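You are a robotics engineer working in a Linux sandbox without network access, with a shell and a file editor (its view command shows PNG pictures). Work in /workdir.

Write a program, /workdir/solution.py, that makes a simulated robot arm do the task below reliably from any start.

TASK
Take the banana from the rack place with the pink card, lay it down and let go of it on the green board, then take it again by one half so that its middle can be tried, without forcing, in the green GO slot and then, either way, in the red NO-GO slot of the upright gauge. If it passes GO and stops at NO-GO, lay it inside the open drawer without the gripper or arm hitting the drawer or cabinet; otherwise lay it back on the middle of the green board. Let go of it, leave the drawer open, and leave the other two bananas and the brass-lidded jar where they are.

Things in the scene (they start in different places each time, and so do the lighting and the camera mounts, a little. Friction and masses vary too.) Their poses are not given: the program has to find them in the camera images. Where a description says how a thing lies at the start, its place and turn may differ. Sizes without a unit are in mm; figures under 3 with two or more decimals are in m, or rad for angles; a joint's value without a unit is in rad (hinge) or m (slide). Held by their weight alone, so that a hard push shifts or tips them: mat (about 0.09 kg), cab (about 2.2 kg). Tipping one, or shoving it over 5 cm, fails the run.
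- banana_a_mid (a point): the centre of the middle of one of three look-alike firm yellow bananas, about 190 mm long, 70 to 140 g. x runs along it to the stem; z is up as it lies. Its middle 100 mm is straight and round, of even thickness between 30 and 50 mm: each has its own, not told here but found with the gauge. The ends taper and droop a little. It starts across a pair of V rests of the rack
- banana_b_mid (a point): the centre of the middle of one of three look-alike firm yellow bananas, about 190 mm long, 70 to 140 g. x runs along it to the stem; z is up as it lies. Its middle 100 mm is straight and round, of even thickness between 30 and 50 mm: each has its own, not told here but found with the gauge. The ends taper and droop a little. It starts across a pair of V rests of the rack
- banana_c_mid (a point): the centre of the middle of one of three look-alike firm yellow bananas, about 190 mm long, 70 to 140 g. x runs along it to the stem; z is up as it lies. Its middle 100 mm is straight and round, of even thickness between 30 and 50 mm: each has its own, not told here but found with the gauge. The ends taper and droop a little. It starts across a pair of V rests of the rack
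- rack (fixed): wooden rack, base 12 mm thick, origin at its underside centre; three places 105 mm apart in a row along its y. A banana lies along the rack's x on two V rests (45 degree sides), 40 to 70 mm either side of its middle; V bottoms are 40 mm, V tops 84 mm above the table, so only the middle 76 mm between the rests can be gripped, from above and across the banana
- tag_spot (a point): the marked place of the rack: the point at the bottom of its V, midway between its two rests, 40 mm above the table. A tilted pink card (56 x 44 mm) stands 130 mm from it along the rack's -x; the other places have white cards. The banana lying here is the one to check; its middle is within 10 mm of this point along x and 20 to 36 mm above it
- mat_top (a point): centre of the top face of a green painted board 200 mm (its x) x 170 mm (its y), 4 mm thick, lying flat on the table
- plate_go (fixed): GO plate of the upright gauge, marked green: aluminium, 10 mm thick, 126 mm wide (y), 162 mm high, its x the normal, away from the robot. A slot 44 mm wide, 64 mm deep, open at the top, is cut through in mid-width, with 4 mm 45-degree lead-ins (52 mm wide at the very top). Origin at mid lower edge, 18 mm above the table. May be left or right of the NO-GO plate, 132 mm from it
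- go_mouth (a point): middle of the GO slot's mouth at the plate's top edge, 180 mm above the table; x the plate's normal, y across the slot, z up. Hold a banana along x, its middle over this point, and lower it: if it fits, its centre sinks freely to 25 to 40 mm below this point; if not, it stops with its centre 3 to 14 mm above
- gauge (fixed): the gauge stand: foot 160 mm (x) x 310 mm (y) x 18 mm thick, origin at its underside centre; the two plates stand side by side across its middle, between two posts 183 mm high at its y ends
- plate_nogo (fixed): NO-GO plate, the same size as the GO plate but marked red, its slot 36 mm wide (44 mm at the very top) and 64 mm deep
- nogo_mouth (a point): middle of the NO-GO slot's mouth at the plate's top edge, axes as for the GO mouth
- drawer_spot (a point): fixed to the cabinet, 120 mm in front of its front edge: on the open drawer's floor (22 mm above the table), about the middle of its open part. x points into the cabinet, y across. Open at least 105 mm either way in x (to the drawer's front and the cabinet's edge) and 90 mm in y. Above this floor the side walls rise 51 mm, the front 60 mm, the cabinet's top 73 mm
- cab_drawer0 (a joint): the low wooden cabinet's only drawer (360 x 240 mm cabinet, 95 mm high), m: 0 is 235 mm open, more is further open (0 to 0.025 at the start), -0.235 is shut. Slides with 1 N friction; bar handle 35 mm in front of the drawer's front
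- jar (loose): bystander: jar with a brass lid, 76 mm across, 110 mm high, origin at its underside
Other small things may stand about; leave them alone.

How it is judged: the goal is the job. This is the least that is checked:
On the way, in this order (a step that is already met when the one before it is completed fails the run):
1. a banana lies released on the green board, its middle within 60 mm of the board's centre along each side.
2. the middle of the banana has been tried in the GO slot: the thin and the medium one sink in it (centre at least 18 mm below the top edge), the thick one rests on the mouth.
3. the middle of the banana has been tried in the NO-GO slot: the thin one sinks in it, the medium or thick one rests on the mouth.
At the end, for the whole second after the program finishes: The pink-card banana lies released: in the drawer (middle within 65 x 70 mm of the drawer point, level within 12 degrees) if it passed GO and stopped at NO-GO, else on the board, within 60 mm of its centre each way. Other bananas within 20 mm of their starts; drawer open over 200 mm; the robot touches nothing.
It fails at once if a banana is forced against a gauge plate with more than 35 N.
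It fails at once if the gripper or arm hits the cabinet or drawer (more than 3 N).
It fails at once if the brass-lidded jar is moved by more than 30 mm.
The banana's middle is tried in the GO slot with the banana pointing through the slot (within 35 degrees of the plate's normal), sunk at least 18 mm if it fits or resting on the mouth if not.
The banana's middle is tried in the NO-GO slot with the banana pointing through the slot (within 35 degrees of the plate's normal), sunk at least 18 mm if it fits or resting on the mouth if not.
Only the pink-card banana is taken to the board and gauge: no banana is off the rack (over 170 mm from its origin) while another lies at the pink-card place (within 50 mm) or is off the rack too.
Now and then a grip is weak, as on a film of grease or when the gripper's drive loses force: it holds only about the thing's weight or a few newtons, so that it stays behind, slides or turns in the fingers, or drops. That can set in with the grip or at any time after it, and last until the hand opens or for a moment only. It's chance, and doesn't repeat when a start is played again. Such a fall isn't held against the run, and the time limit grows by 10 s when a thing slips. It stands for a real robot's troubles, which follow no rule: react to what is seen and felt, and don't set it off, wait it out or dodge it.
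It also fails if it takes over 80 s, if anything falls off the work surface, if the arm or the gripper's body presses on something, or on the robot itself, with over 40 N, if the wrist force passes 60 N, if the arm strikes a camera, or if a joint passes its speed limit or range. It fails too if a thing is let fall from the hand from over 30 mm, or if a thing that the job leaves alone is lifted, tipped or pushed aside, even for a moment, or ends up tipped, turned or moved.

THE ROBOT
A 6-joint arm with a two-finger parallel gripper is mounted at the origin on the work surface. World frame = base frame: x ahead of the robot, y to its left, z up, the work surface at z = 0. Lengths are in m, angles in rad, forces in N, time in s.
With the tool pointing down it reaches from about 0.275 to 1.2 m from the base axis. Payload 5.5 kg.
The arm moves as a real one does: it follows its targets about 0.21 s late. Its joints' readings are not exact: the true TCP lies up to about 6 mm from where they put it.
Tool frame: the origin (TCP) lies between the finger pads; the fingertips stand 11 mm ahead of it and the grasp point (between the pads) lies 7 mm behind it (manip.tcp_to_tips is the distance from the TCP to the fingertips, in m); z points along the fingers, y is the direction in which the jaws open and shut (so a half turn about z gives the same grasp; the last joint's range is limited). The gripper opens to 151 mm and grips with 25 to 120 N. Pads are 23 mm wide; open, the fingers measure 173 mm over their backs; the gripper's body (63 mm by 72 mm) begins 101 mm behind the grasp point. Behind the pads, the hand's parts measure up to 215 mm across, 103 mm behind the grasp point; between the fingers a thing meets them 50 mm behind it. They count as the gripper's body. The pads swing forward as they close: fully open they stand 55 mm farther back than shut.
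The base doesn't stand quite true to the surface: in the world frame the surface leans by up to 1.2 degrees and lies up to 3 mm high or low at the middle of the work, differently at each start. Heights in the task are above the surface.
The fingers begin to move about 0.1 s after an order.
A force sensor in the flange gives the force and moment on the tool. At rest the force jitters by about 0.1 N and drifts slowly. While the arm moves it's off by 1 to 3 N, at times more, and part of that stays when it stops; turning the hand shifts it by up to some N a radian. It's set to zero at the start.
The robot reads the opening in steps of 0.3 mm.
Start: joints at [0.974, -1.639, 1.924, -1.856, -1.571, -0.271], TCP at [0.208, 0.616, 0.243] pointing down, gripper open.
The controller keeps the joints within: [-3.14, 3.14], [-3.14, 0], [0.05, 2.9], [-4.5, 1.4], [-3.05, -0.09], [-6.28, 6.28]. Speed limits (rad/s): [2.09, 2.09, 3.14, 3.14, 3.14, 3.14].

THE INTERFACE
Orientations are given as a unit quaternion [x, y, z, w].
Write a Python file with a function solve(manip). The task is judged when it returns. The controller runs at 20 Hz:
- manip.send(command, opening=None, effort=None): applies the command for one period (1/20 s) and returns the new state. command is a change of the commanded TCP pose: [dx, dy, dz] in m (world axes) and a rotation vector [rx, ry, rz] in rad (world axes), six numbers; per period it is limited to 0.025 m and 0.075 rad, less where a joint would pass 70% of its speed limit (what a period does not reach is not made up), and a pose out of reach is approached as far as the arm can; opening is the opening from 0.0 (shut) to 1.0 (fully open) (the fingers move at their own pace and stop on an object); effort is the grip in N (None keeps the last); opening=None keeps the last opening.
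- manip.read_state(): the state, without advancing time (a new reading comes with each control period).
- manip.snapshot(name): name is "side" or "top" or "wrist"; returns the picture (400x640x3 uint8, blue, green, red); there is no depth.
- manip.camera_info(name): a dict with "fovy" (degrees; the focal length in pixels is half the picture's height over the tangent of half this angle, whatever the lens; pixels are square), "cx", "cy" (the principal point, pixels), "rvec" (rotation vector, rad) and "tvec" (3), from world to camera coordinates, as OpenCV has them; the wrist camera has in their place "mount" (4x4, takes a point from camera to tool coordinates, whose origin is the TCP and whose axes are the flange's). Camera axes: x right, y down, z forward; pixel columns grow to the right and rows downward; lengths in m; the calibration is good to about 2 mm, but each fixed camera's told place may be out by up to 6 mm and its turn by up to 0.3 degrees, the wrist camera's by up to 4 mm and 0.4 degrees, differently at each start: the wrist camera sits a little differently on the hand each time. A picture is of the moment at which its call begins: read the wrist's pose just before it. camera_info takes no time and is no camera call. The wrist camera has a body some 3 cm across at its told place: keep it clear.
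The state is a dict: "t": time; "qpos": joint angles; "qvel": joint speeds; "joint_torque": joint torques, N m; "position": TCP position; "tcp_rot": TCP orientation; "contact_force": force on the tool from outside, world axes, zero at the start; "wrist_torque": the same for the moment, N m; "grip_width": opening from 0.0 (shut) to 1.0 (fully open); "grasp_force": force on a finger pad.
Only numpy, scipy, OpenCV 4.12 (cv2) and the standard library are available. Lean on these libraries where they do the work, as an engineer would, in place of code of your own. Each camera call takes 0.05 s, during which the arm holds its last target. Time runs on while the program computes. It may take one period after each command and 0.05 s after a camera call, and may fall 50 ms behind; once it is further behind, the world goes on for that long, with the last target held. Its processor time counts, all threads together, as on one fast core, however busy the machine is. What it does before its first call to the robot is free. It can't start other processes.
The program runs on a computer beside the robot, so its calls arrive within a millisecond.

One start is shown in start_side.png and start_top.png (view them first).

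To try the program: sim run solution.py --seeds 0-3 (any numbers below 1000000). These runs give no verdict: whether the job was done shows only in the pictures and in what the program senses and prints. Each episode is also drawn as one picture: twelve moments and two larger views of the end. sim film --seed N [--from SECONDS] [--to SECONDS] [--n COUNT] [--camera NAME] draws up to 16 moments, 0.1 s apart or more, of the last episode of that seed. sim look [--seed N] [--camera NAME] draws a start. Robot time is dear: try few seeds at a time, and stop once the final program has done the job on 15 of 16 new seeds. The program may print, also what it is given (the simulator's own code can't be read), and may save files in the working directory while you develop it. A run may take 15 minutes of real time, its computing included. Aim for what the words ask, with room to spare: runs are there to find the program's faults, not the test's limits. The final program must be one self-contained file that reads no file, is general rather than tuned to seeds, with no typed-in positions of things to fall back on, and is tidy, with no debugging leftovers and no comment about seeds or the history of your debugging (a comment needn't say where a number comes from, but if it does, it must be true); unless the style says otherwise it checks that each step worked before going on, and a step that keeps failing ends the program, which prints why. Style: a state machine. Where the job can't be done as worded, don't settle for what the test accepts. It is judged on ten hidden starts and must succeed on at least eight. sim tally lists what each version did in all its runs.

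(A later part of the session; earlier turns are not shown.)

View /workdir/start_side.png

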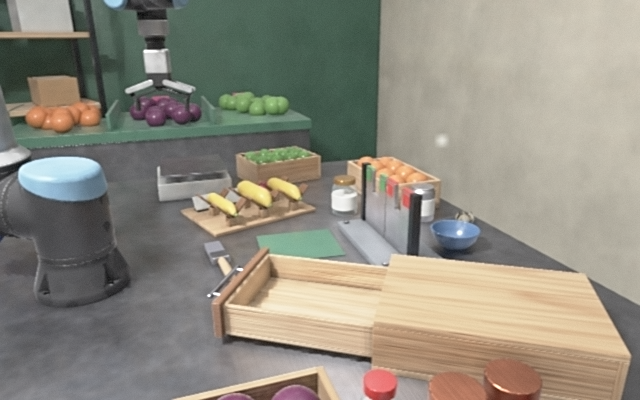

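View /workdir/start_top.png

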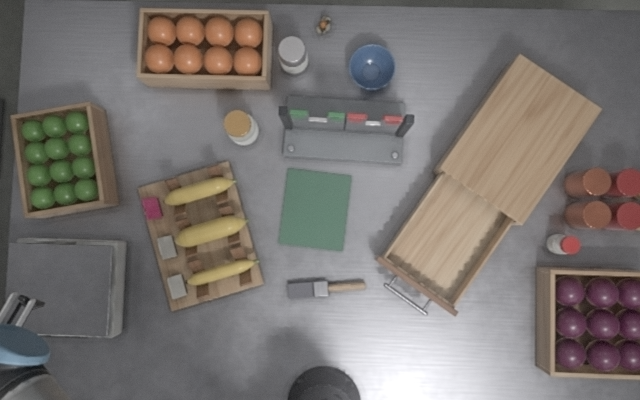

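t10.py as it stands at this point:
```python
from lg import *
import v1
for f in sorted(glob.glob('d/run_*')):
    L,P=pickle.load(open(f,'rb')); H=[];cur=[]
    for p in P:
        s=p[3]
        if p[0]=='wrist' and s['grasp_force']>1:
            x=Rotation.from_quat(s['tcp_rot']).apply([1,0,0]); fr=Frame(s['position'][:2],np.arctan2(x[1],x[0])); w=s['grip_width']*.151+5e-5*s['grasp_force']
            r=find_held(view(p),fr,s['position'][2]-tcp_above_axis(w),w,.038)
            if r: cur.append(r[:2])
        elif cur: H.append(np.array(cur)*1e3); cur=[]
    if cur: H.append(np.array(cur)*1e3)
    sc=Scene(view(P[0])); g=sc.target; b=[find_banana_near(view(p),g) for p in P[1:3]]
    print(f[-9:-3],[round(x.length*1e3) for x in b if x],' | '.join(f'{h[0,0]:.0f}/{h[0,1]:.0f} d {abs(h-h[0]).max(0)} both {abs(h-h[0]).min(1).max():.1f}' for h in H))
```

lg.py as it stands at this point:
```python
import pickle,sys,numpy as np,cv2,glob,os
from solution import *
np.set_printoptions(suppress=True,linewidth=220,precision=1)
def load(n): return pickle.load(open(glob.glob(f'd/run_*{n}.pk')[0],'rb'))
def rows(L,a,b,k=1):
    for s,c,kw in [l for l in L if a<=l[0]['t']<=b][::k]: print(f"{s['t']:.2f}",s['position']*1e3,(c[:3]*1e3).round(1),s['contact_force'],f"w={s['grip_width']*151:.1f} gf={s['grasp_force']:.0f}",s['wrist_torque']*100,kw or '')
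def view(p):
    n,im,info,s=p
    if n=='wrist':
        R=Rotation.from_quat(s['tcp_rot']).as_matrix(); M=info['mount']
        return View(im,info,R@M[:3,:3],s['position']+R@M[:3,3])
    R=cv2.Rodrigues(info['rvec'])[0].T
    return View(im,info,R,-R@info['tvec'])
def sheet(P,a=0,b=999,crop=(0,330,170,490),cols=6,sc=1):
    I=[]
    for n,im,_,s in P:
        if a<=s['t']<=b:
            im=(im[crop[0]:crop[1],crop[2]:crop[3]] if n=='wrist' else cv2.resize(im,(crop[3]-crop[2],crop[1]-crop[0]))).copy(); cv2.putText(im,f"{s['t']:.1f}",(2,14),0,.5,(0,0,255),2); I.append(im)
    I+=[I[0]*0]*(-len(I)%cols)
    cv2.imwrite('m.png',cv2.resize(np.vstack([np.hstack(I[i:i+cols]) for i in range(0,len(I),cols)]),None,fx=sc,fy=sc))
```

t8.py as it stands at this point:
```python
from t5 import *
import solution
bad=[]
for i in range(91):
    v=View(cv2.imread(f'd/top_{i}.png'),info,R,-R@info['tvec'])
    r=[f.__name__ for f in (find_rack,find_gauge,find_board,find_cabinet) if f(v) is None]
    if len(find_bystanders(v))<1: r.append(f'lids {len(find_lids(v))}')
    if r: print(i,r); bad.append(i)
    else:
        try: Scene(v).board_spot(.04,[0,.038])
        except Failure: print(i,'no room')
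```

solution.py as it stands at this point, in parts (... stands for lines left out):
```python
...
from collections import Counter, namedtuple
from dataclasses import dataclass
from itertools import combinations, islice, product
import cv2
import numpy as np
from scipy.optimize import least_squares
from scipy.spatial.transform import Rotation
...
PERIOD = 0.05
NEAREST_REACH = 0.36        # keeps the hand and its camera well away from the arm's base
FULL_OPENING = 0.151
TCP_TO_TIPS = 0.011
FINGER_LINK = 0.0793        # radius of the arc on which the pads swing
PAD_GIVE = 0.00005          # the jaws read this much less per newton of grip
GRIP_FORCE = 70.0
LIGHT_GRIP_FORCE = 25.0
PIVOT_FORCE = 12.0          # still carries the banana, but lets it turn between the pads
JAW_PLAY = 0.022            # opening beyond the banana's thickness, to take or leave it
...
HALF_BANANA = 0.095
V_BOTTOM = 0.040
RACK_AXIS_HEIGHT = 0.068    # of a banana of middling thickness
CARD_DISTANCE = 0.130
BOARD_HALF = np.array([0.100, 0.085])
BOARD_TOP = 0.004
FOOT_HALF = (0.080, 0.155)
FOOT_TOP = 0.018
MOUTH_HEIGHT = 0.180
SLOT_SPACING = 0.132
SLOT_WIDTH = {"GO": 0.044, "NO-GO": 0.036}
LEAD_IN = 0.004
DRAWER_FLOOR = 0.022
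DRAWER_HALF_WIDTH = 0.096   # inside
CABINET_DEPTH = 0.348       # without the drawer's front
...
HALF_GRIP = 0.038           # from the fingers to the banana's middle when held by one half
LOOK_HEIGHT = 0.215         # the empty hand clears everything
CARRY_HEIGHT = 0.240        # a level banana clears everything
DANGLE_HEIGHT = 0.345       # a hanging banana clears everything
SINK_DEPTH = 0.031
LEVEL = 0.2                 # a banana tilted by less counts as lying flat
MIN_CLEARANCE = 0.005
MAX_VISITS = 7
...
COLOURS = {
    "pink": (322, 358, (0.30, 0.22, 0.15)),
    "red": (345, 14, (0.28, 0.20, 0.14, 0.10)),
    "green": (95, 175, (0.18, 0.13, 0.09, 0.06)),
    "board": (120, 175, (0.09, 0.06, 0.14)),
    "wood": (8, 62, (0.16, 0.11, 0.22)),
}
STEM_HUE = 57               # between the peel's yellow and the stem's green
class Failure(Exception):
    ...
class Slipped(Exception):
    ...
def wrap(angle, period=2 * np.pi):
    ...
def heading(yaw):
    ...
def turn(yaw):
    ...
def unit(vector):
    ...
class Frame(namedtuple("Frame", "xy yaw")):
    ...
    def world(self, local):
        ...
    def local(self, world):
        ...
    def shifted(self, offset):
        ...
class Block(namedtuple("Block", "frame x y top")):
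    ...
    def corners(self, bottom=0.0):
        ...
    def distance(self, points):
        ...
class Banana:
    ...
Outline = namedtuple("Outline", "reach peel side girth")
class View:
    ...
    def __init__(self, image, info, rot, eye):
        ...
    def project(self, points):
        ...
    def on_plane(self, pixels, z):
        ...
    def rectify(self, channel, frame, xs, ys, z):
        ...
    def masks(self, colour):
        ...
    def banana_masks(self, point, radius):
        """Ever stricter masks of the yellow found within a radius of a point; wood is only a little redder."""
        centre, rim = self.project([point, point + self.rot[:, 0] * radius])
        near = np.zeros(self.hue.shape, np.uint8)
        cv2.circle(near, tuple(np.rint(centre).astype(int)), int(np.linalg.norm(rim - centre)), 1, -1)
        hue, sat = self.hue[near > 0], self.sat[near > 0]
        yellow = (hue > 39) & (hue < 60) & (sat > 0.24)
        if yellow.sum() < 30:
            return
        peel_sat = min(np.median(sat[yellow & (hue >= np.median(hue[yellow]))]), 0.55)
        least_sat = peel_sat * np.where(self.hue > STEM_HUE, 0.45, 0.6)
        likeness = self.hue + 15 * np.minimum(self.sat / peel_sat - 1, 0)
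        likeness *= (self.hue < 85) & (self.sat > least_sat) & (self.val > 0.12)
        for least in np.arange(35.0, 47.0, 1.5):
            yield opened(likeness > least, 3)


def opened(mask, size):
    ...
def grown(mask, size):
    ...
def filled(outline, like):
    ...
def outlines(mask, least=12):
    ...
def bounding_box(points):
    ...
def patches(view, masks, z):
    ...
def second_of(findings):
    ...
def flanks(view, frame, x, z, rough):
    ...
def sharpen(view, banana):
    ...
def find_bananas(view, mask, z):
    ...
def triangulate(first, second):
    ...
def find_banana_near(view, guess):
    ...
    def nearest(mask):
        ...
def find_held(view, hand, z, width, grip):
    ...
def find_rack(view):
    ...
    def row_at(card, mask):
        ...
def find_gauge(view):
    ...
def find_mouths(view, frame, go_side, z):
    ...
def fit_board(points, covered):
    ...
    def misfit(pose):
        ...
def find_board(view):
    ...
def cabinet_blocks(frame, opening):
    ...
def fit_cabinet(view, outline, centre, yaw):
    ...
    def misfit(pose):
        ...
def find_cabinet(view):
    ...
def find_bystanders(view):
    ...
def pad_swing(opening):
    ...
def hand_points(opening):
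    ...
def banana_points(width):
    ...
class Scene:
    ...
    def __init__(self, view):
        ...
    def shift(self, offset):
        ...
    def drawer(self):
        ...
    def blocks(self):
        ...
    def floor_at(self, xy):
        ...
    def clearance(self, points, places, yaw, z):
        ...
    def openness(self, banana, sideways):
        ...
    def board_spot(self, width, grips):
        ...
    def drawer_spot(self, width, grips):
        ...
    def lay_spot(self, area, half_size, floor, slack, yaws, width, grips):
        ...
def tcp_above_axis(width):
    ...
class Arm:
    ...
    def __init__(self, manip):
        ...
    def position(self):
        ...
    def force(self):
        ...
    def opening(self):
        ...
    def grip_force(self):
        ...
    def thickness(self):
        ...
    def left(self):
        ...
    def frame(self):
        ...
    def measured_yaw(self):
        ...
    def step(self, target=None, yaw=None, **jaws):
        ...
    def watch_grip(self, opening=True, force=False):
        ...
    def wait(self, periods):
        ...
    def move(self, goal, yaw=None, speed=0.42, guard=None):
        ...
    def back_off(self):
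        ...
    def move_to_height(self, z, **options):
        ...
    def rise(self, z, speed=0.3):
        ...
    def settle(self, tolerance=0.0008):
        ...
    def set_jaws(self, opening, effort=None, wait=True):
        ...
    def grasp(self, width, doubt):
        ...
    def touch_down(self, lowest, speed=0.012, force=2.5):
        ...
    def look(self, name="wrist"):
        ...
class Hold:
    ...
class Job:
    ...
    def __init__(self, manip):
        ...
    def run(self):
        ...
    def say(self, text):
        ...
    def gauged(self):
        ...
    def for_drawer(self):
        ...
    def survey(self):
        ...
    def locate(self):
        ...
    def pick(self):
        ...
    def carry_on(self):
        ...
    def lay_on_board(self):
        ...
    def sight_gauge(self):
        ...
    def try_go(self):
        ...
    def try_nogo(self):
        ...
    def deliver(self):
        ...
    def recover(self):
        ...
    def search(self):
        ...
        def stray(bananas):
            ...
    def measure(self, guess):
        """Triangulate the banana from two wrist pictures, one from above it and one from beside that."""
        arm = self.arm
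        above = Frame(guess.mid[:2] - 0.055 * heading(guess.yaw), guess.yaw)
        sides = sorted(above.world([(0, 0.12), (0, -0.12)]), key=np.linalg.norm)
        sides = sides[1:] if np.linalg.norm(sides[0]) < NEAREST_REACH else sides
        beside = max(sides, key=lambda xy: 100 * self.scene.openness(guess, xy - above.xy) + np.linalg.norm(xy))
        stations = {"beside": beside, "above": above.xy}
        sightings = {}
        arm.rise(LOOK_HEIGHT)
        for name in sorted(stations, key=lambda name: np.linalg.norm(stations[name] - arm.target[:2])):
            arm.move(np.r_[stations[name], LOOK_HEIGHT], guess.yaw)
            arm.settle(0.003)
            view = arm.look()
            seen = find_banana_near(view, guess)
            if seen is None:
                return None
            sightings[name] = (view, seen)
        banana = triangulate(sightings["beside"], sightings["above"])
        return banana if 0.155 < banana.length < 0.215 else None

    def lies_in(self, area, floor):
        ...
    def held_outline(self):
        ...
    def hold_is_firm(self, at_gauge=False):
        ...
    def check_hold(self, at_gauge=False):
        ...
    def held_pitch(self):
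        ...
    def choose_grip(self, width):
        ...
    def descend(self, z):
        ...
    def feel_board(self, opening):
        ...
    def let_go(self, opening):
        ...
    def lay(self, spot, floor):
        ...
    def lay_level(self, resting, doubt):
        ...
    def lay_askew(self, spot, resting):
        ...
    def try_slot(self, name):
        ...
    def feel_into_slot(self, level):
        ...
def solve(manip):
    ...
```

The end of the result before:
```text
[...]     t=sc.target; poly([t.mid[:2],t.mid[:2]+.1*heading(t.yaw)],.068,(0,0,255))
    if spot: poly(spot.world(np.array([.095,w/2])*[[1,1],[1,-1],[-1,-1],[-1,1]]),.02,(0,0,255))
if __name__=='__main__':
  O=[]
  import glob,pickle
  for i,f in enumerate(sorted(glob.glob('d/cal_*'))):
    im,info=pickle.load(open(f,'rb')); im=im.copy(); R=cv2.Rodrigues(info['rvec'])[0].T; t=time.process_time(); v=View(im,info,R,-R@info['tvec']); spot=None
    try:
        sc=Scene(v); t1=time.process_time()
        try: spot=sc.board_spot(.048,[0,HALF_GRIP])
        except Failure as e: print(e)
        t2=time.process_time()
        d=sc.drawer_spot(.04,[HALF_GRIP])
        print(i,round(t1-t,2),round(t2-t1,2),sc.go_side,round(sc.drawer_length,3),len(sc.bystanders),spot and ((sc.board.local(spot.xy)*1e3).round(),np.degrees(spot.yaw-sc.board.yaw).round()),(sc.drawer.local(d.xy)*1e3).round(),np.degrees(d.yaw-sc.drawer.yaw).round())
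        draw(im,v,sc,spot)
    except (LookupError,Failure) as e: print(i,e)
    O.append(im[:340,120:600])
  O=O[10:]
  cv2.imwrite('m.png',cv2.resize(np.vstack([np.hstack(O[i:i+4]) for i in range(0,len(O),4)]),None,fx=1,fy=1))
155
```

```bash
cd /workdir; cp solution.py v2.py; python3 - <<'E'
s=open('solution.py').read()
def rep(a,b):
    global s
    assert s.count(a)==1,a
    s=s.replace(a,b)
rep("        least_sat = peel_sat * np.where(self.hue > STEM_HUE, 0.45, 0.6)\n","")
rep("(self.sat > least_sat)","(self.sat > 0.6 * peel_sat)")
open('solution.py','w').write(s)
E
python3 t10.py | cut -c1-230
cat > t13.py <<'E'
from lg import *
import solution,v2
# every pair of empty-handed wrist looks in the logs: width agreement and triangulated pitch
for f in sorted(glob.glob('d/run_*')):
    L,P=pickle.load(open(f,'rb')); out=[]
    W=[p for p in P if p[0]=='wrist' and p[3]['grasp_force']<1 and abs(p[3]['position'][2]-LOOK_HEIGHT)<.005]
    for a,b in zip(W,W[1:]):
        if abs(np.linalg.norm(a[3]['position']-b[3]['position'])-.12)>.006 or b[3]['t']-a[3]['t']>1.6: continue
        x=Rotation.from_quat(a[3]['tcp_rot']).apply([1,0,0]); yaw=np.arctan2(x[1],x[0]); best=None
        z=.068 if a[3]['t']<6 else .03
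        for ab,bs in ((a,b),(b,a)):
            g=Banana(np.r_[ab[3]['position'][:2]+.055*heading(yaw),z],yaw,.04,.19)
            va,vb=view(ab),view(bs); sa,sb=find_banana_near(va,g),find_banana_near(vb,g)
            if sa and sb and (best is None or np.linalg.norm(sa.mid-g.mid)<best[0]): best=(np.linalg.norm(sa.mid-g.mid),sa,sb,triangulate((vb,sb),(va,sa)))
        out.append('none' if best is None else f'{a[3]["t"]:.0f}s dw {1e3*(best[2].width-best[1].width):+.1f} p {np.degrees(best[3].pitch):+.0f} l {best[3].length*1e3:.0f}')
    print(f[-9:-3],' | '.join(out))
E
python3 t13.py
```

```text
031028 [182, 183] 92/80 d [0.7 0.7] both 0.0 | 132/120 d [4.2 2.8] both 2.8 | 131/119 d [0. 0.] both 0.0 | 131/119 d [0. 0.] both 0.0 | 131/119 d [0. 0.] both 0.0
221444 [182, 183] 
274369 [182, 183] 93/81 d [0.7 0.7] both 0.7 | 131/120 d [0.7 0.7] both 0.7
304474 [181, 184] 92/90 d [2.8 1.4] both 1.4 | 131/124 d [3.5 4.2] both 3.5 | 131/124 d [0.7 1.4] both 0.7
472705 [184, 183] 94/82 d [0.  1.4] both 0.0 | 131/119 d [0. 0.] both 0.0
474727 [184, 184] 94/87 d [0.7 0. ] both 0.0 | 131/124 d [0.7 0.7] both 0.0
478062 [178, 181] 93/81 d [0.7 0. ] both 0.0 | 129/118 d [0. 0.] both 0.0
508247 [182, 181] 94/82 d [0. 0.] both 0.0 | 94/83 d [0.7 0. ] both 0.0 | 131/119 d [ 1.4 11.9] both 1.4
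620630 [176, 176] 91/84 d [1.4 0.7] both 0.7 | 131/123 d [1.4 0.7] both 0.7
621832 [187, 185] 94/85 d [0.  0.7] both 0.0 | 129/120 d [ 2.1 10.5] both 2.1
633910 [176, 177] 92/84 d [1.4 1.4] both 0.7 | 129/122 d [2.1 8.4] both 2.1
877019 [176, 177] 92/84 d [0. 0.] both 0.0
916707 [187, 185] 94/85 d [0.7 0.7] both 0.7 | 129/120 d [17.5 16.1] both 16.1
979111 [184, 184] 94/87 d [0.7 0. ] both 0.0 | 131/123 d [0.  0.7] both 0.0 | 82/80 d [1.4 0. ] both 0.0
182259 [176, 176] 91/84 d [1.4 1.4] both 1.4 | 131/123 d [0.  0.7] both 0.0 | 129/129 d [0.  1.4] both 0.0
191705 [176, 177] 92/84 d [0. 0.] both 0.0 | 144/144 d [0. 0.] both 0.0 | 137/128 d [ 2.1 10.5] both 2.1
200279 [187, 185] 94/85 d [0.7 0.7] both 0.7 | 129/121 d [31.5 24.5] both 24.5 | 130/122 d [2.1 9.8] both 2.1
650376 [177, 175] 93/84 d [0. 0.] both 0.0 | 131/122 d [1.4 9.1] both 1.4
659786 [177, 172] 89/87 d [0.7 0. ] both 0.0 | 126/125 d [2.1 4.9] both 2.1
664132 [179, 181] 93/82 d [0.7 0.7] both 0.0 | 131/120 d [1.4 0. ] both 0.0
664226 [179, 179] 94/81 d [0.7 0.7] both 0.7 | 130/118 d [0.7 0. ] both 0.0
259208 [170, 169] 84/81 d [9.1 0.7] both 0.7 | 133/122 d [9.1 0.7] both 0.0
056300 [181, 186] 93/85 d [0.  0.7] both 0.0 | 83/75 d [0. 0.] both 0.0
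031028 3s dw +2.2 p +0 l 183 | 19s dw +1.3 p +0 l 186 | 27s dw +1.6 p +0 l 185 | 42s dw +1.5 p -0 l 188 | 58s dw +1.2 p -0 l 188
221444 3s dw +1.4 p -0 l 183 | 4s dw +1.1 p +3 l 182 | 5s dw +0.8 p +0 l 182 | 7s dw +1.0 p -3 l 182 | 8s dw +0.9 p +1 l 183 | 9s dw +1.0 p +3 l 182 | 10s dw +0.7 p +1 l 183
274369 3s dw +2.0 p +0 l 183 | 17s dw +1.1 p -1 l 186 | 45s dw +1.1 p -1 l 187
304474 3s dw +2.3 p -2 l 177 | 17s dw +1.9 p +0 l 181 | 28s dw +2.0 p -1 l 180 | 55s dw +1.9 p +1 l 180
472705 3s dw +2.9 p +2 l 184 | 17s dw +0.9 p -0 l 186 | 44s dw +1.1 p +0 l 187
474727 3s dw +1.1 p +3 l 182 | 18s dw +2.3 p -2 l 180 | 44s dw +2.4 p -1 l 183
478062 3s dw +1.1 p +1 l 183 | 17s dw +2.2 p +1 l 184 | 43s dw +2.0 p -1 l 184
508247 3s dw +1.2 p +1 l 184 | 11s dw +1.7 p -0 l 184 | 26s dw +0.8 p -0 l 185 | 52s dw +1.7 p -1 l 188
620630 3s dw +2.2 p -1 l 175 | 17s dw +1.1 p -1 l 187 | 47s dw +2.4 p -1 l 188
621832 3s dw +1.5 p +2 l 182 | 18s dw +0.9 p +1 l 181 | 45s dw +2.2 p -1 l 189
633910 3s dw +2.1 p +0 l 176 | 16s dw +1.7 p +0 l 186 | 44s dw +0.6 p -1 l 189
877019 3s dw +2.1 p +0 l 176 | 14s dw -8.0 p -11 l 196
916707 3s dw +1.8 p +2 l 182 | 18s dw +1.1 p +1 l 181
979111 3s dw +1.1 p +3 l 183 | 18s dw +2.4 p -2 l 181 | 56s dw +2.3 p +34 l 205
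182259 3s dw +2.1 p -1 l 175 | 18s dw +1.1 p -1 l 186 | 40s dw +0.8 p -1 l 186 | 60s dw +3.1 p -2 l 188
191705 3s dw +2.1 p +0 l 176 | 13s dw +2.2 p +0 l 191 | 25s dw +1.9 p -1 l 197 | 53s dw +0.8 p -1 l 200
200279 3s dw +1.8 p +2 l 182 | 18s dw +1.1 p +1 l 181 | 37s dw +1.1 p +1 l 182 | 62s dw +2.4 p -1 l 190
650376 3s dw +1.8 p -1 l 178 | 17s dw +2.6 p -1 l 183 | 45s dw +3.6 p -2 l 189
659786 3s dw +2.6 p +1 l 171 | 18s dw +2.3 p -1 l 178 | 42s dw +7.9 p +1 l 192
664132 3s dw +1.8 p +1 l 180 | 18s dw +2.1 p -1 l 185 | 44s dw +1.9 p -0 l 188
664226 3s dw +1.6 p +1 l 184 | 18s dw +1.3 p +0 l 185 | 44s dw +1.2 p +1 l 186
259208 3s dw +1.4 p +5 l 169 | 16s dw +1.1 p -2 l 181
056300 3s dw +3.4 p -0 l 178 | 18s dw +1.0 p +1 l 182
```

```bash
cd /workdir; python3 - <<'E'
s=open('solution.py').read()
def rep(a,b):
    global s
    assert s.count(a)==1,a
    s=s.replace(a,b)
rep('''from above it and one from beside that."""
''','''from above it and one from beside that.

        After a failed try it looks from the other side, where the glare differs.
        """
''')
rep('''        beside = max(sides, key=lambda xy: 100 * self.scene.openness(guess, xy - above.xy) + np.linalg.norm(xy))
        stations = {"beside": beside, "above": above.xy}
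''','''        sides.sort(key=lambda xy: 100 * self.scene.openness(guess, xy - above.xy) + np.linalg.norm(xy), reverse=True)
        stations = {"beside": sides[self.blind_looks % len(sides)], "above": above.xy}
''')
rep('''        return banana if 0.155 < banana.length < 0.215 else None
''','''        # A reflection taken for peel in one picture shows as a tilt, but also as a difference in width
        false_tilt = abs(banana.pitch) > LEVEL / 2 and np.ptp([seen.width for _, seen in sightings.values()]) > 0.006
        return banana if 0.155 < banana.length < 0.215 and not false_tilt else None
''')
open('solution.py','w').write(s)
E
awk 'length>120' solution.py; python3 t8.py; md5sum solution.py
F='^ +[0-9.]+ s  (survey|locate|pick|carry_on|lay_on_board|sight_gauge|try_go|try_nogo|deliver)$|printed'; sim run solution.py --seeds 2000 | grep -Ev "$F"; sim run solution.py --seeds 1011 | grep -Ev "$F"
```

```text
22 no room
49 no room
d77150c652087c11ff4be144ca5a77c6  solution.py
seed 2000: ran (58.68 s, 0.07 s of it while the program computed)
  peaks (forces smoothed over 0.04 s; joint_speed as a share of its limit): {'wrist_N': 22.2, 'joint_speed': 0.5}
      9.5 s  the grip has no force: opening and closing again
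     11.8 s  slip on lifting: the banana has moved in the fingers
     36.4 s  the grip has no force: opening and closing again
     45.5 s  GO: stops, centre +6 mm from the top edge
     50.4 s  NO-GO: stops, centre +11 mm from the top edge
     57.3 s  done: the banana lies on the board
seed 2000 drawn, picture: /workdir/pics/film_73_2000.png
1 run
seed 1011: ran (47.92 s, 0.07 s of it while the program computed)
  peaks (forces smoothed over 0.04 s; joint_speed as a share of its limit): {'wrist_N': 24.09, 'joint_speed': 0.42}
     24.8 s  the grip has no force: opening and closing again
     34.2 s  GO: sinks, centre -31 mm from the top edge
     39.6 s  NO-GO: sinks, centre -31 mm from the top edge
     46.6 s  done: the banana lies on the board
seed 1011 drawn, picture: /workdir/pics/film_74_1011.png
1 run
```

```bash
cd /workdir; F='^ +[0-9.]+ s  (survey|locate|pick|carry_on|lay_on_board|sight_gauge|try_go|try_nogo|deliver)$|printed|drawn'; sim run solution.py --seeds 3000-3003 | tee g1.txt | grep -Ev "$F"
```

```text
seed 3000: ran (45.42 s, 0.07 s of it while the program computed)
  peaks (forces smoothed over 0.04 s; joint_speed as a share of its limit): {'wrist_N': 20.91, 'joint_speed': 0.59}
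     31.3 s  GO: stops, centre +10 mm from the top edge
     37.1 s  NO-GO: stops, centre +16 mm from the top edge
     44.1 s  done: the banana lies on the board
seed 3001: ran (46.51 s, 0.06 s of it while the program computed)
  peaks (forces smoothed over 0.04 s; joint_speed as a share of its limit): {'wrist_N': 20.59, 'joint_speed': 0.57}
     32.0 s  GO: sinks, centre -31 mm from the top edge
     37.2 s  NO-GO: stops, centre +3 mm from the top edge
     45.2 s  done: the banana lies in the drawer
seed 3002: ran (46.42 s, 0.07 s of it while the program computed)
  peaks (forces smoothed over 0.04 s; joint_speed as a share of its limit): {'wrist_N': 16.08, 'joint_speed': 0.52}
     32.7 s  GO: sinks, centre -31 mm from the top edge
     37.6 s  NO-GO: stops, centre +5 mm from the top edge
     45.1 s  done: the banana lies in the drawer
seed 3003: ran (47.19 s, 0.09 s of it while the program computed)
  peaks (forces smoothed over 0.04 s; joint_speed as a share of its limit): {'wrist_N': 15.54, 'joint_speed': 0.49}
     32.9 s  GO: sinks, centre -31 mm from the top edge
     38.2 s  NO-GO: stops, centre +4 mm from the top edge
     45.8 s  done: the banana lies in the drawer
4 run
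```

```bash
cd /workdir; F='^ +[0-9.]+ s  (survey|locate|pick|carry_on|lay_on_board|sight_gauge|try_go|try_nogo|deliver)$|printed|drawn'; sim run solution.py --seeds 3004-3009 | tee g2.txt | grep -Ev "$F"
```

```text
seed 3004: ran (45.46 s, 0.06 s of it while the program computed)
  peaks (forces smoothed over 0.04 s; joint_speed as a share of its limit): {'wrist_N': 21.73, 'joint_speed': 0.59}
     31.7 s  GO: sinks, centre -31 mm from the top edge
     37.2 s  NO-GO: sinks, centre -31 mm from the top edge
     44.1 s  done: the banana lies on the board
seed 3005: ran (46.28 s, 0.08 s of it while the program computed)
  peaks (forces smoothed over 0.04 s; joint_speed as a share of its limit): {'wrist_N': 18.16, 'joint_speed': 0.55}
     32.5 s  GO: sinks, centre -31 mm from the top edge
     37.9 s  NO-GO: sinks, centre -31 mm from the top edge
     44.9 s  done: the banana lies on the board
seed 3006: ran (46.4 s)
  peaks (forces smoothed over 0.04 s; joint_speed as a share of its limit): {'wrist_N': 18.96, 'joint_speed': 0.5}
     32.5 s  GO: sinks, centre -31 mm from the top edge
     38.0 s  NO-GO: sinks, centre -31 mm from the top edge
     45.0 s  done: the banana lies on the board
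seed 3007: ran (44.13 s, 0.08 s of it while the program computed)
  peaks (forces smoothed over 0.04 s; joint_speed as a share of its limit): {'wrist_N': 16.84, 'joint_speed': 0.53}
     31.2 s  GO: stops, centre +7 mm from the top edge
     35.8 s  NO-GO: stops, centre +13 mm from the top edge
     42.8 s  done: the banana lies on the board
seed 3008: ran (44.56 s, 0.06 s of it while the program computed)
  peaks (forces smoothed over 0.04 s; joint_speed as a share of its limit): {'wrist_N': 18.16, 'joint_speed': 0.57}
     30.8 s  GO: sinks, centre -31 mm from the top edge
     36.2 s  NO-GO: sinks, centre -31 mm from the top edge
     43.2 s  done: the banana lies on the board
seed 3009: ran (46.47 s, 0.07 s of it while the program computed)
  peaks (forces smoothed over 0.04 s; joint_speed as a share of its limit): {'wrist_N': 20.11, 'joint_speed': 0.52}
      8.8 s  the grip has no force: opening and closing again
     34.0 s  GO: stops, centre +10 mm from the top edge
     38.7 s  NO-GO: stops, centre +16 mm from the top edge
     45.1 s  done: the banana lies on the board
6 run
```

```bash
cd /workdir; F='^ +[0-9.]+ s  (survey|locate|pick|carry_on|lay_on_board|sight_gauge|try_go|try_nogo|deliver)$|printed|drawn'; sim run solution.py --seeds 3010-3015 | tee g3.txt | grep -Ev "$F"
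python3 - <<'E'
import cv2,glob,numpy as np
for k,rng in (('m.png',range(3000,3008)),('m2.png',range(3008,3016))):
    I=[]
    for s in rng:
        im=cv2.imread(sorted(glob.glob(f'pics/film_*_{s}.png'))[-1])[675:].copy(); im=cv2.resize(im,None,fx=.75,fy=.75,interpolation=cv2.INTER_AREA); cv2.putText(im,str(s),(100,22),0,.8,(0,0,255),2); I.append(im)
    cv2.imwrite(k,np.vstack([np.hstack(I[i:i+2]) for i in range(0,8,2)]))
E
```

```text
seed 3010: ran (45.3 s, 0.05 s of it while the program computed)
  peaks (forces smoothed over 0.04 s; joint_speed as a share of its limit): {'wrist_N': 19.27, 'joint_speed': 0.55}
     31.6 s  GO: sinks, centre -31 mm from the top edge
     37.1 s  NO-GO: sinks, centre -31 mm from the top edge
     44.0 s  done: the banana lies on the board
seed 3011: ran (46.13 s, 0.08 s of it while the program computed)
  peaks (forces smoothed over 0.04 s; joint_speed as a share of its limit): {'wrist_N': 22.52, 'joint_speed': 0.53}
     32.4 s  GO: sinks, centre -31 mm from the top edge
     37.9 s  NO-GO: sinks, centre -31 mm from the top edge
     44.8 s  done: the banana lies on the board
seed 3012: ran (56.14 s, 0.09 s of it while the program computed)
  peaks (forces smoothed over 0.04 s; joint_speed as a share of its limit): {'wrist_N': 22.53, 'joint_speed': 0.57}
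     10.1 s  slip on lifting: the grip has lost its force
     42.4 s  GO: sinks, centre -31 mm from the top edge
     47.8 s  NO-GO: sinks, centre -31 mm from the top edge
     54.8 s  done: the banana lies on the board
seed 3013: ran (47.0 s, 0.1 s of it while the program computed)
  peaks (forces smoothed over 0.04 s; joint_speed as a share of its limit): {'wrist_N': 18.11, 'joint_speed': 0.52}
     32.5 s  GO: sinks, centre -31 mm from the top edge
     38.0 s  NO-GO: stops, centre +3 mm from the top edge
     45.6 s  done: the banana lies in the drawer
seed 3014: ran (47.18 s, 0.07 s of it while the program computed)
  peaks (forces smoothed over 0.04 s; joint_speed as a share of its limit): {'wrist_N': 18.24, 'joint_speed': 0.48}
     33.8 s  GO: stops, centre +3 mm from the top edge
     38.6 s  NO-GO: stops, centre +11 mm from the top edge
     45.8 s  done: the banana lies on the board
seed 3015: ran (45.92 s, 0.07 s of it while the program computed)
  peaks (forces smoothed over 0.04 s; joint_speed as a share of its limit): {'wrist_N': 22.51, 'joint_speed': 0.54}
     32.2 s  GO: sinks, centre -31 mm from the top edge
     37.6 s  NO-GO: sinks, centre -31 mm from the top edge
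     44.6 s  done: the banana lies on the board
6 run
```

View /workdir/m.png

View /workdir/m2.png

```bash
cd /workdir; sim tally; md5sum solution.py; grep -niE 'seed|debug|todo|open\(|pickle' solution.py; python3 -m pyflakes solution.py 2>&1 | head
```

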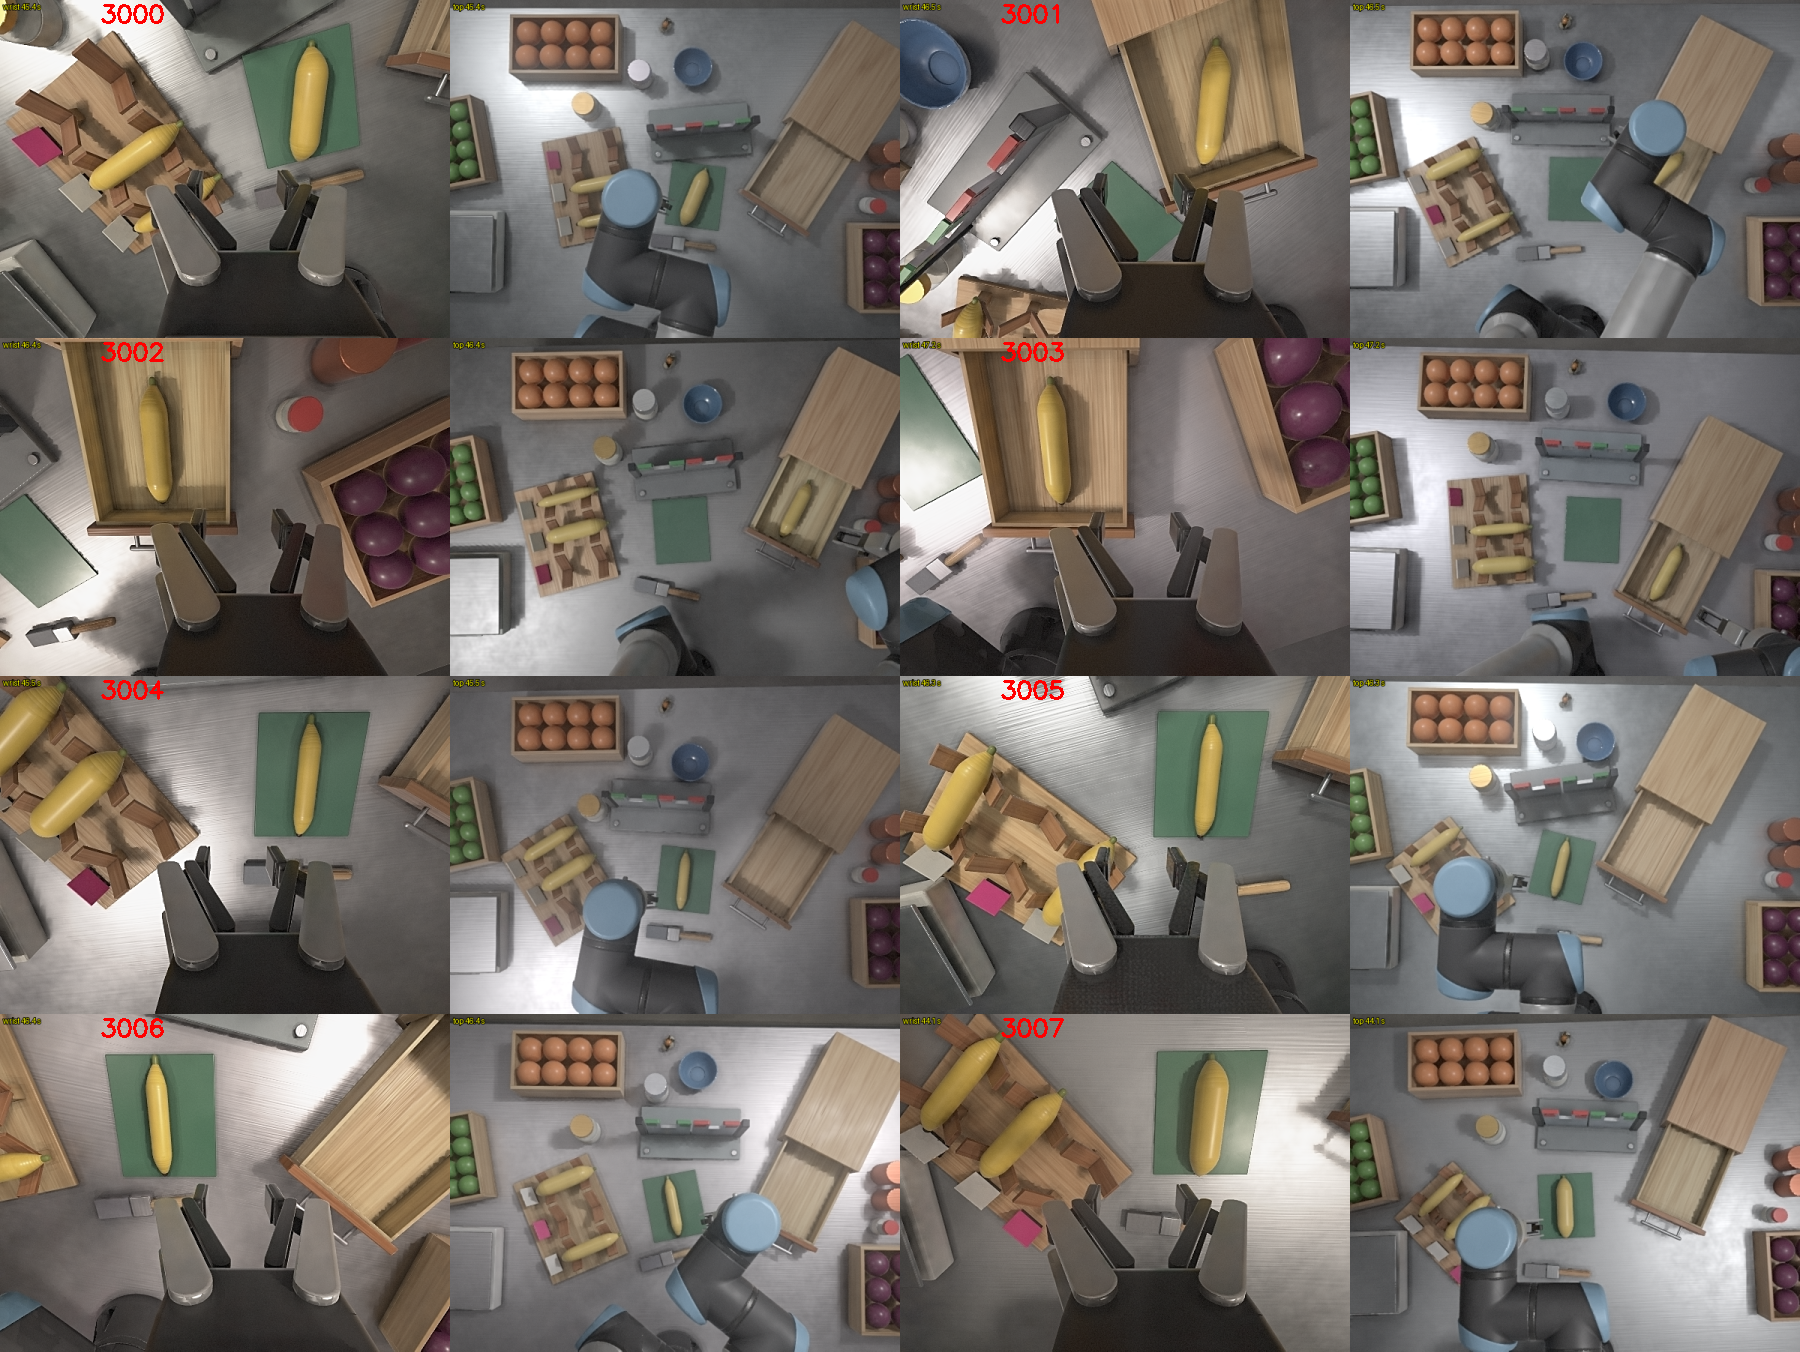

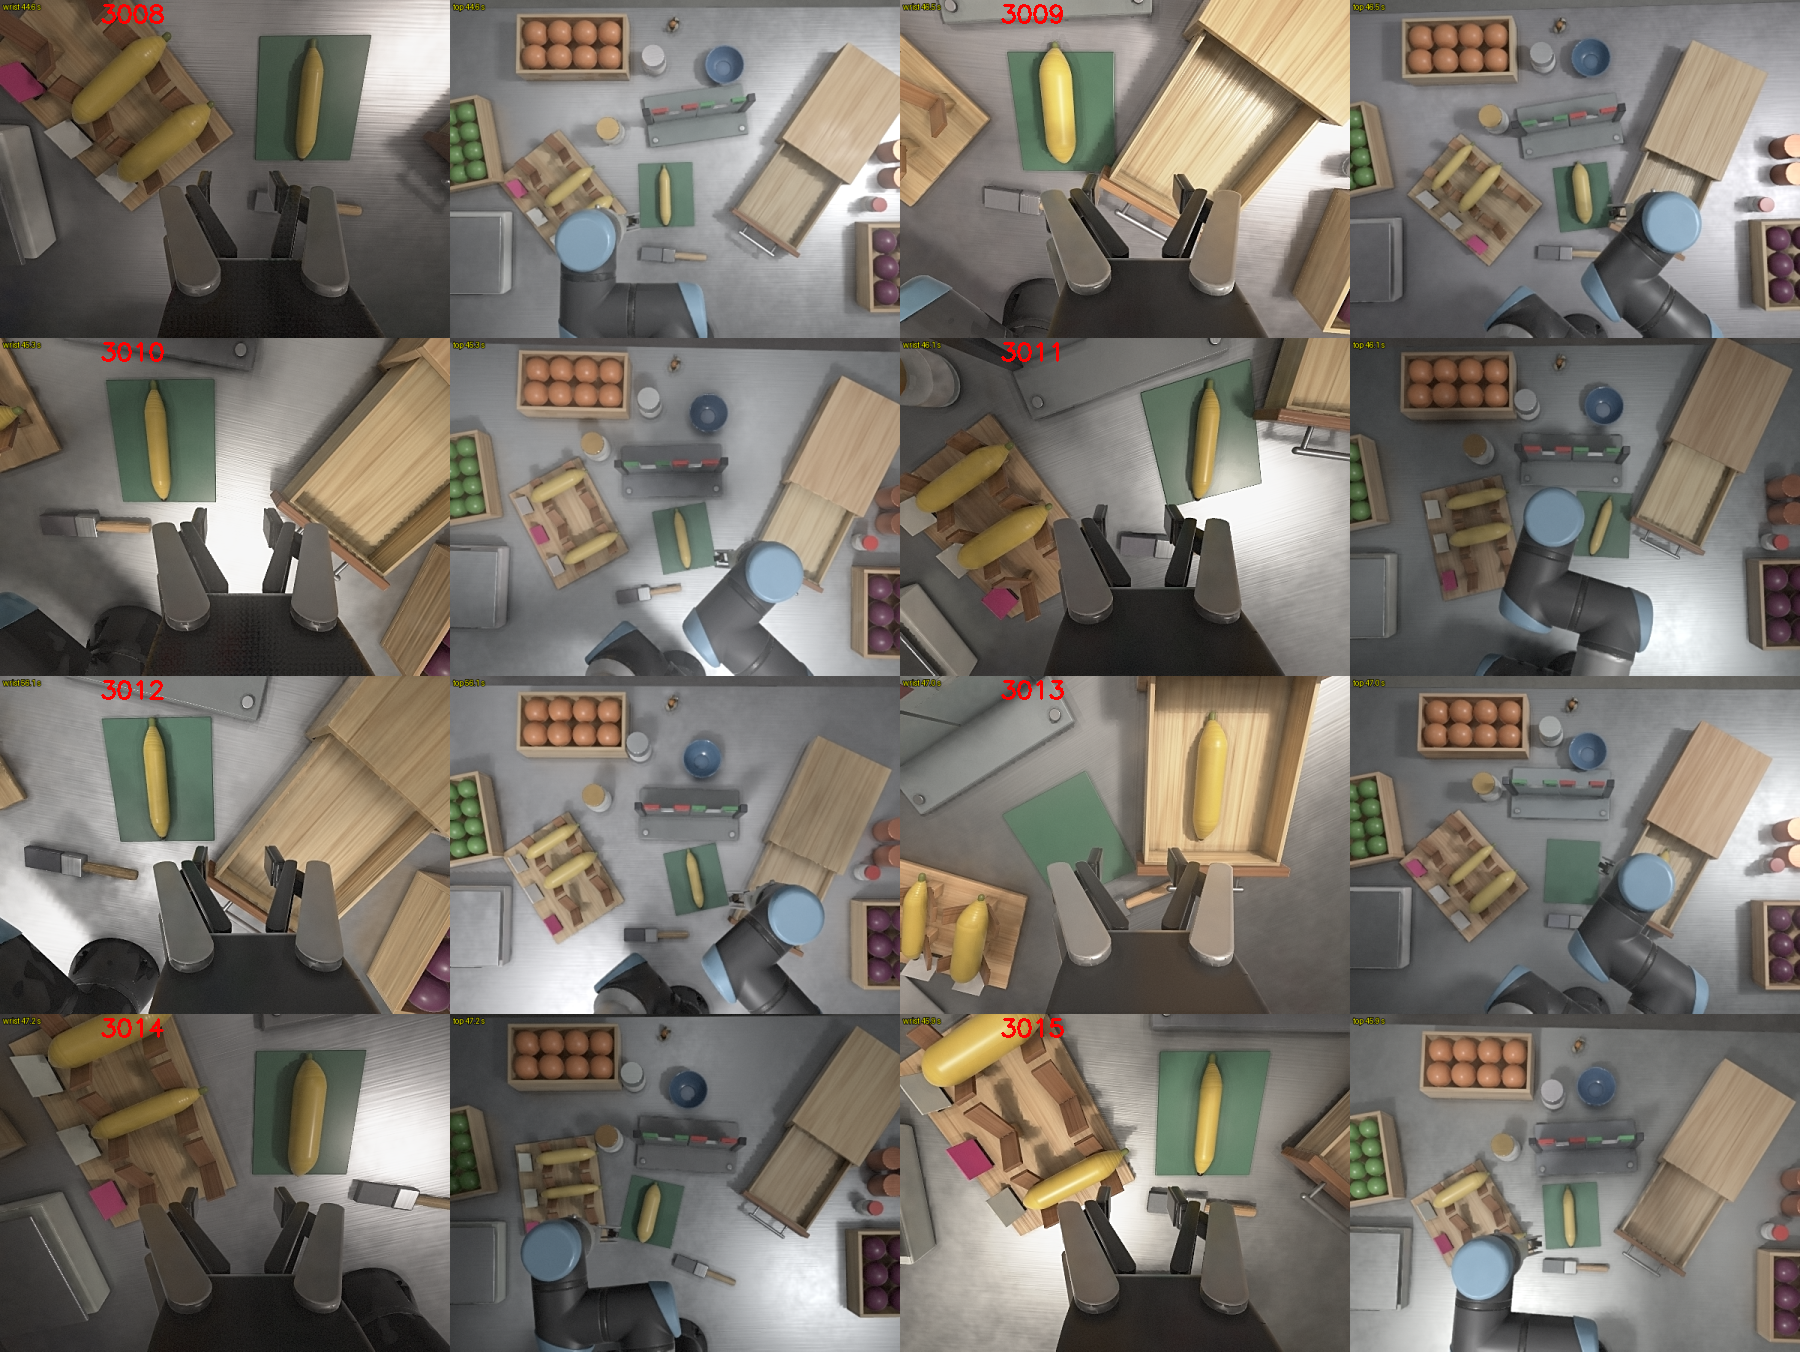

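```text
versions 1-7: 39 runs
version 8, dev_C.py: 1 runs, on seeds 9; peak wrist force 18 N, highest fall 175 mm, largest shift of a thing to be left alone 0 mm
version 9, dev_A.py: 1 runs, on seeds 6; peak wrist force 17 N, highest fall 0 mm, largest shift of a thing to be left alone 0 mm
version 10, dev_B.py: 1 runs, on seeds 3; peak wrist force 20 N, highest fall 30 mm, largest shift of a thing to be left alone 7 mm
version 11, dev_B.py: 1 runs, on seeds 12; peak wrist force 16 N, highest fall 33 mm, largest shift of a thing to be left alone 0 mm
version 12, dev_C.py: 1 runs, on seeds 9; peak wrist force 20 N, highest fall 175 mm, largest shift of a thing to be left alone 0 mm
version 13, dev_A.py: 1 runs, on seeds 6; peak wrist force 17 N, highest fall 0 mm, largest shift of a thing to be left alone 0 mm
version 14, dev.py: 4 runs, on seeds 15,33,49,62; peak wrist force 24 N, highest fall 2 mm, largest shift of a thing to be left alone 0 mm
version 15, solution.py: 16 runs, on seeds 1000-1015; peak wrist force 29 N, highest fall 4 mm, largest shift of a thing to be left alone 0 mm
version 16, dev.py: 1 runs, on seeds 1011; peak wrist force 16 N, highest fall 8 mm, largest shift of a thing to be left alone 0 mm
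version 17, solution.py: 5 runs, on seeds 1011,2000-2003; peak wrist force 25 N, highest fall 0 mm, largest shift of a thing to be left alone 0 mm
version 18, dev.py: 1 runs, on seeds 2000; peak wrist force 20 N, highest fall 0 mm, largest shift of a thing to be left alone 0 mm
version 19, solution.py as it stands: 18 runs, on seeds 1011,2000,3000-3015; peak wrist force 24 N, highest fall 0 mm, largest shift of a thing to be left alone 0 mm
d77150c652087c11ff4be144ca5a77c6  solution.py
307:        seed = labels[0, 30:51].max()
308:        if seed:
309:            whole = labels == seed
```

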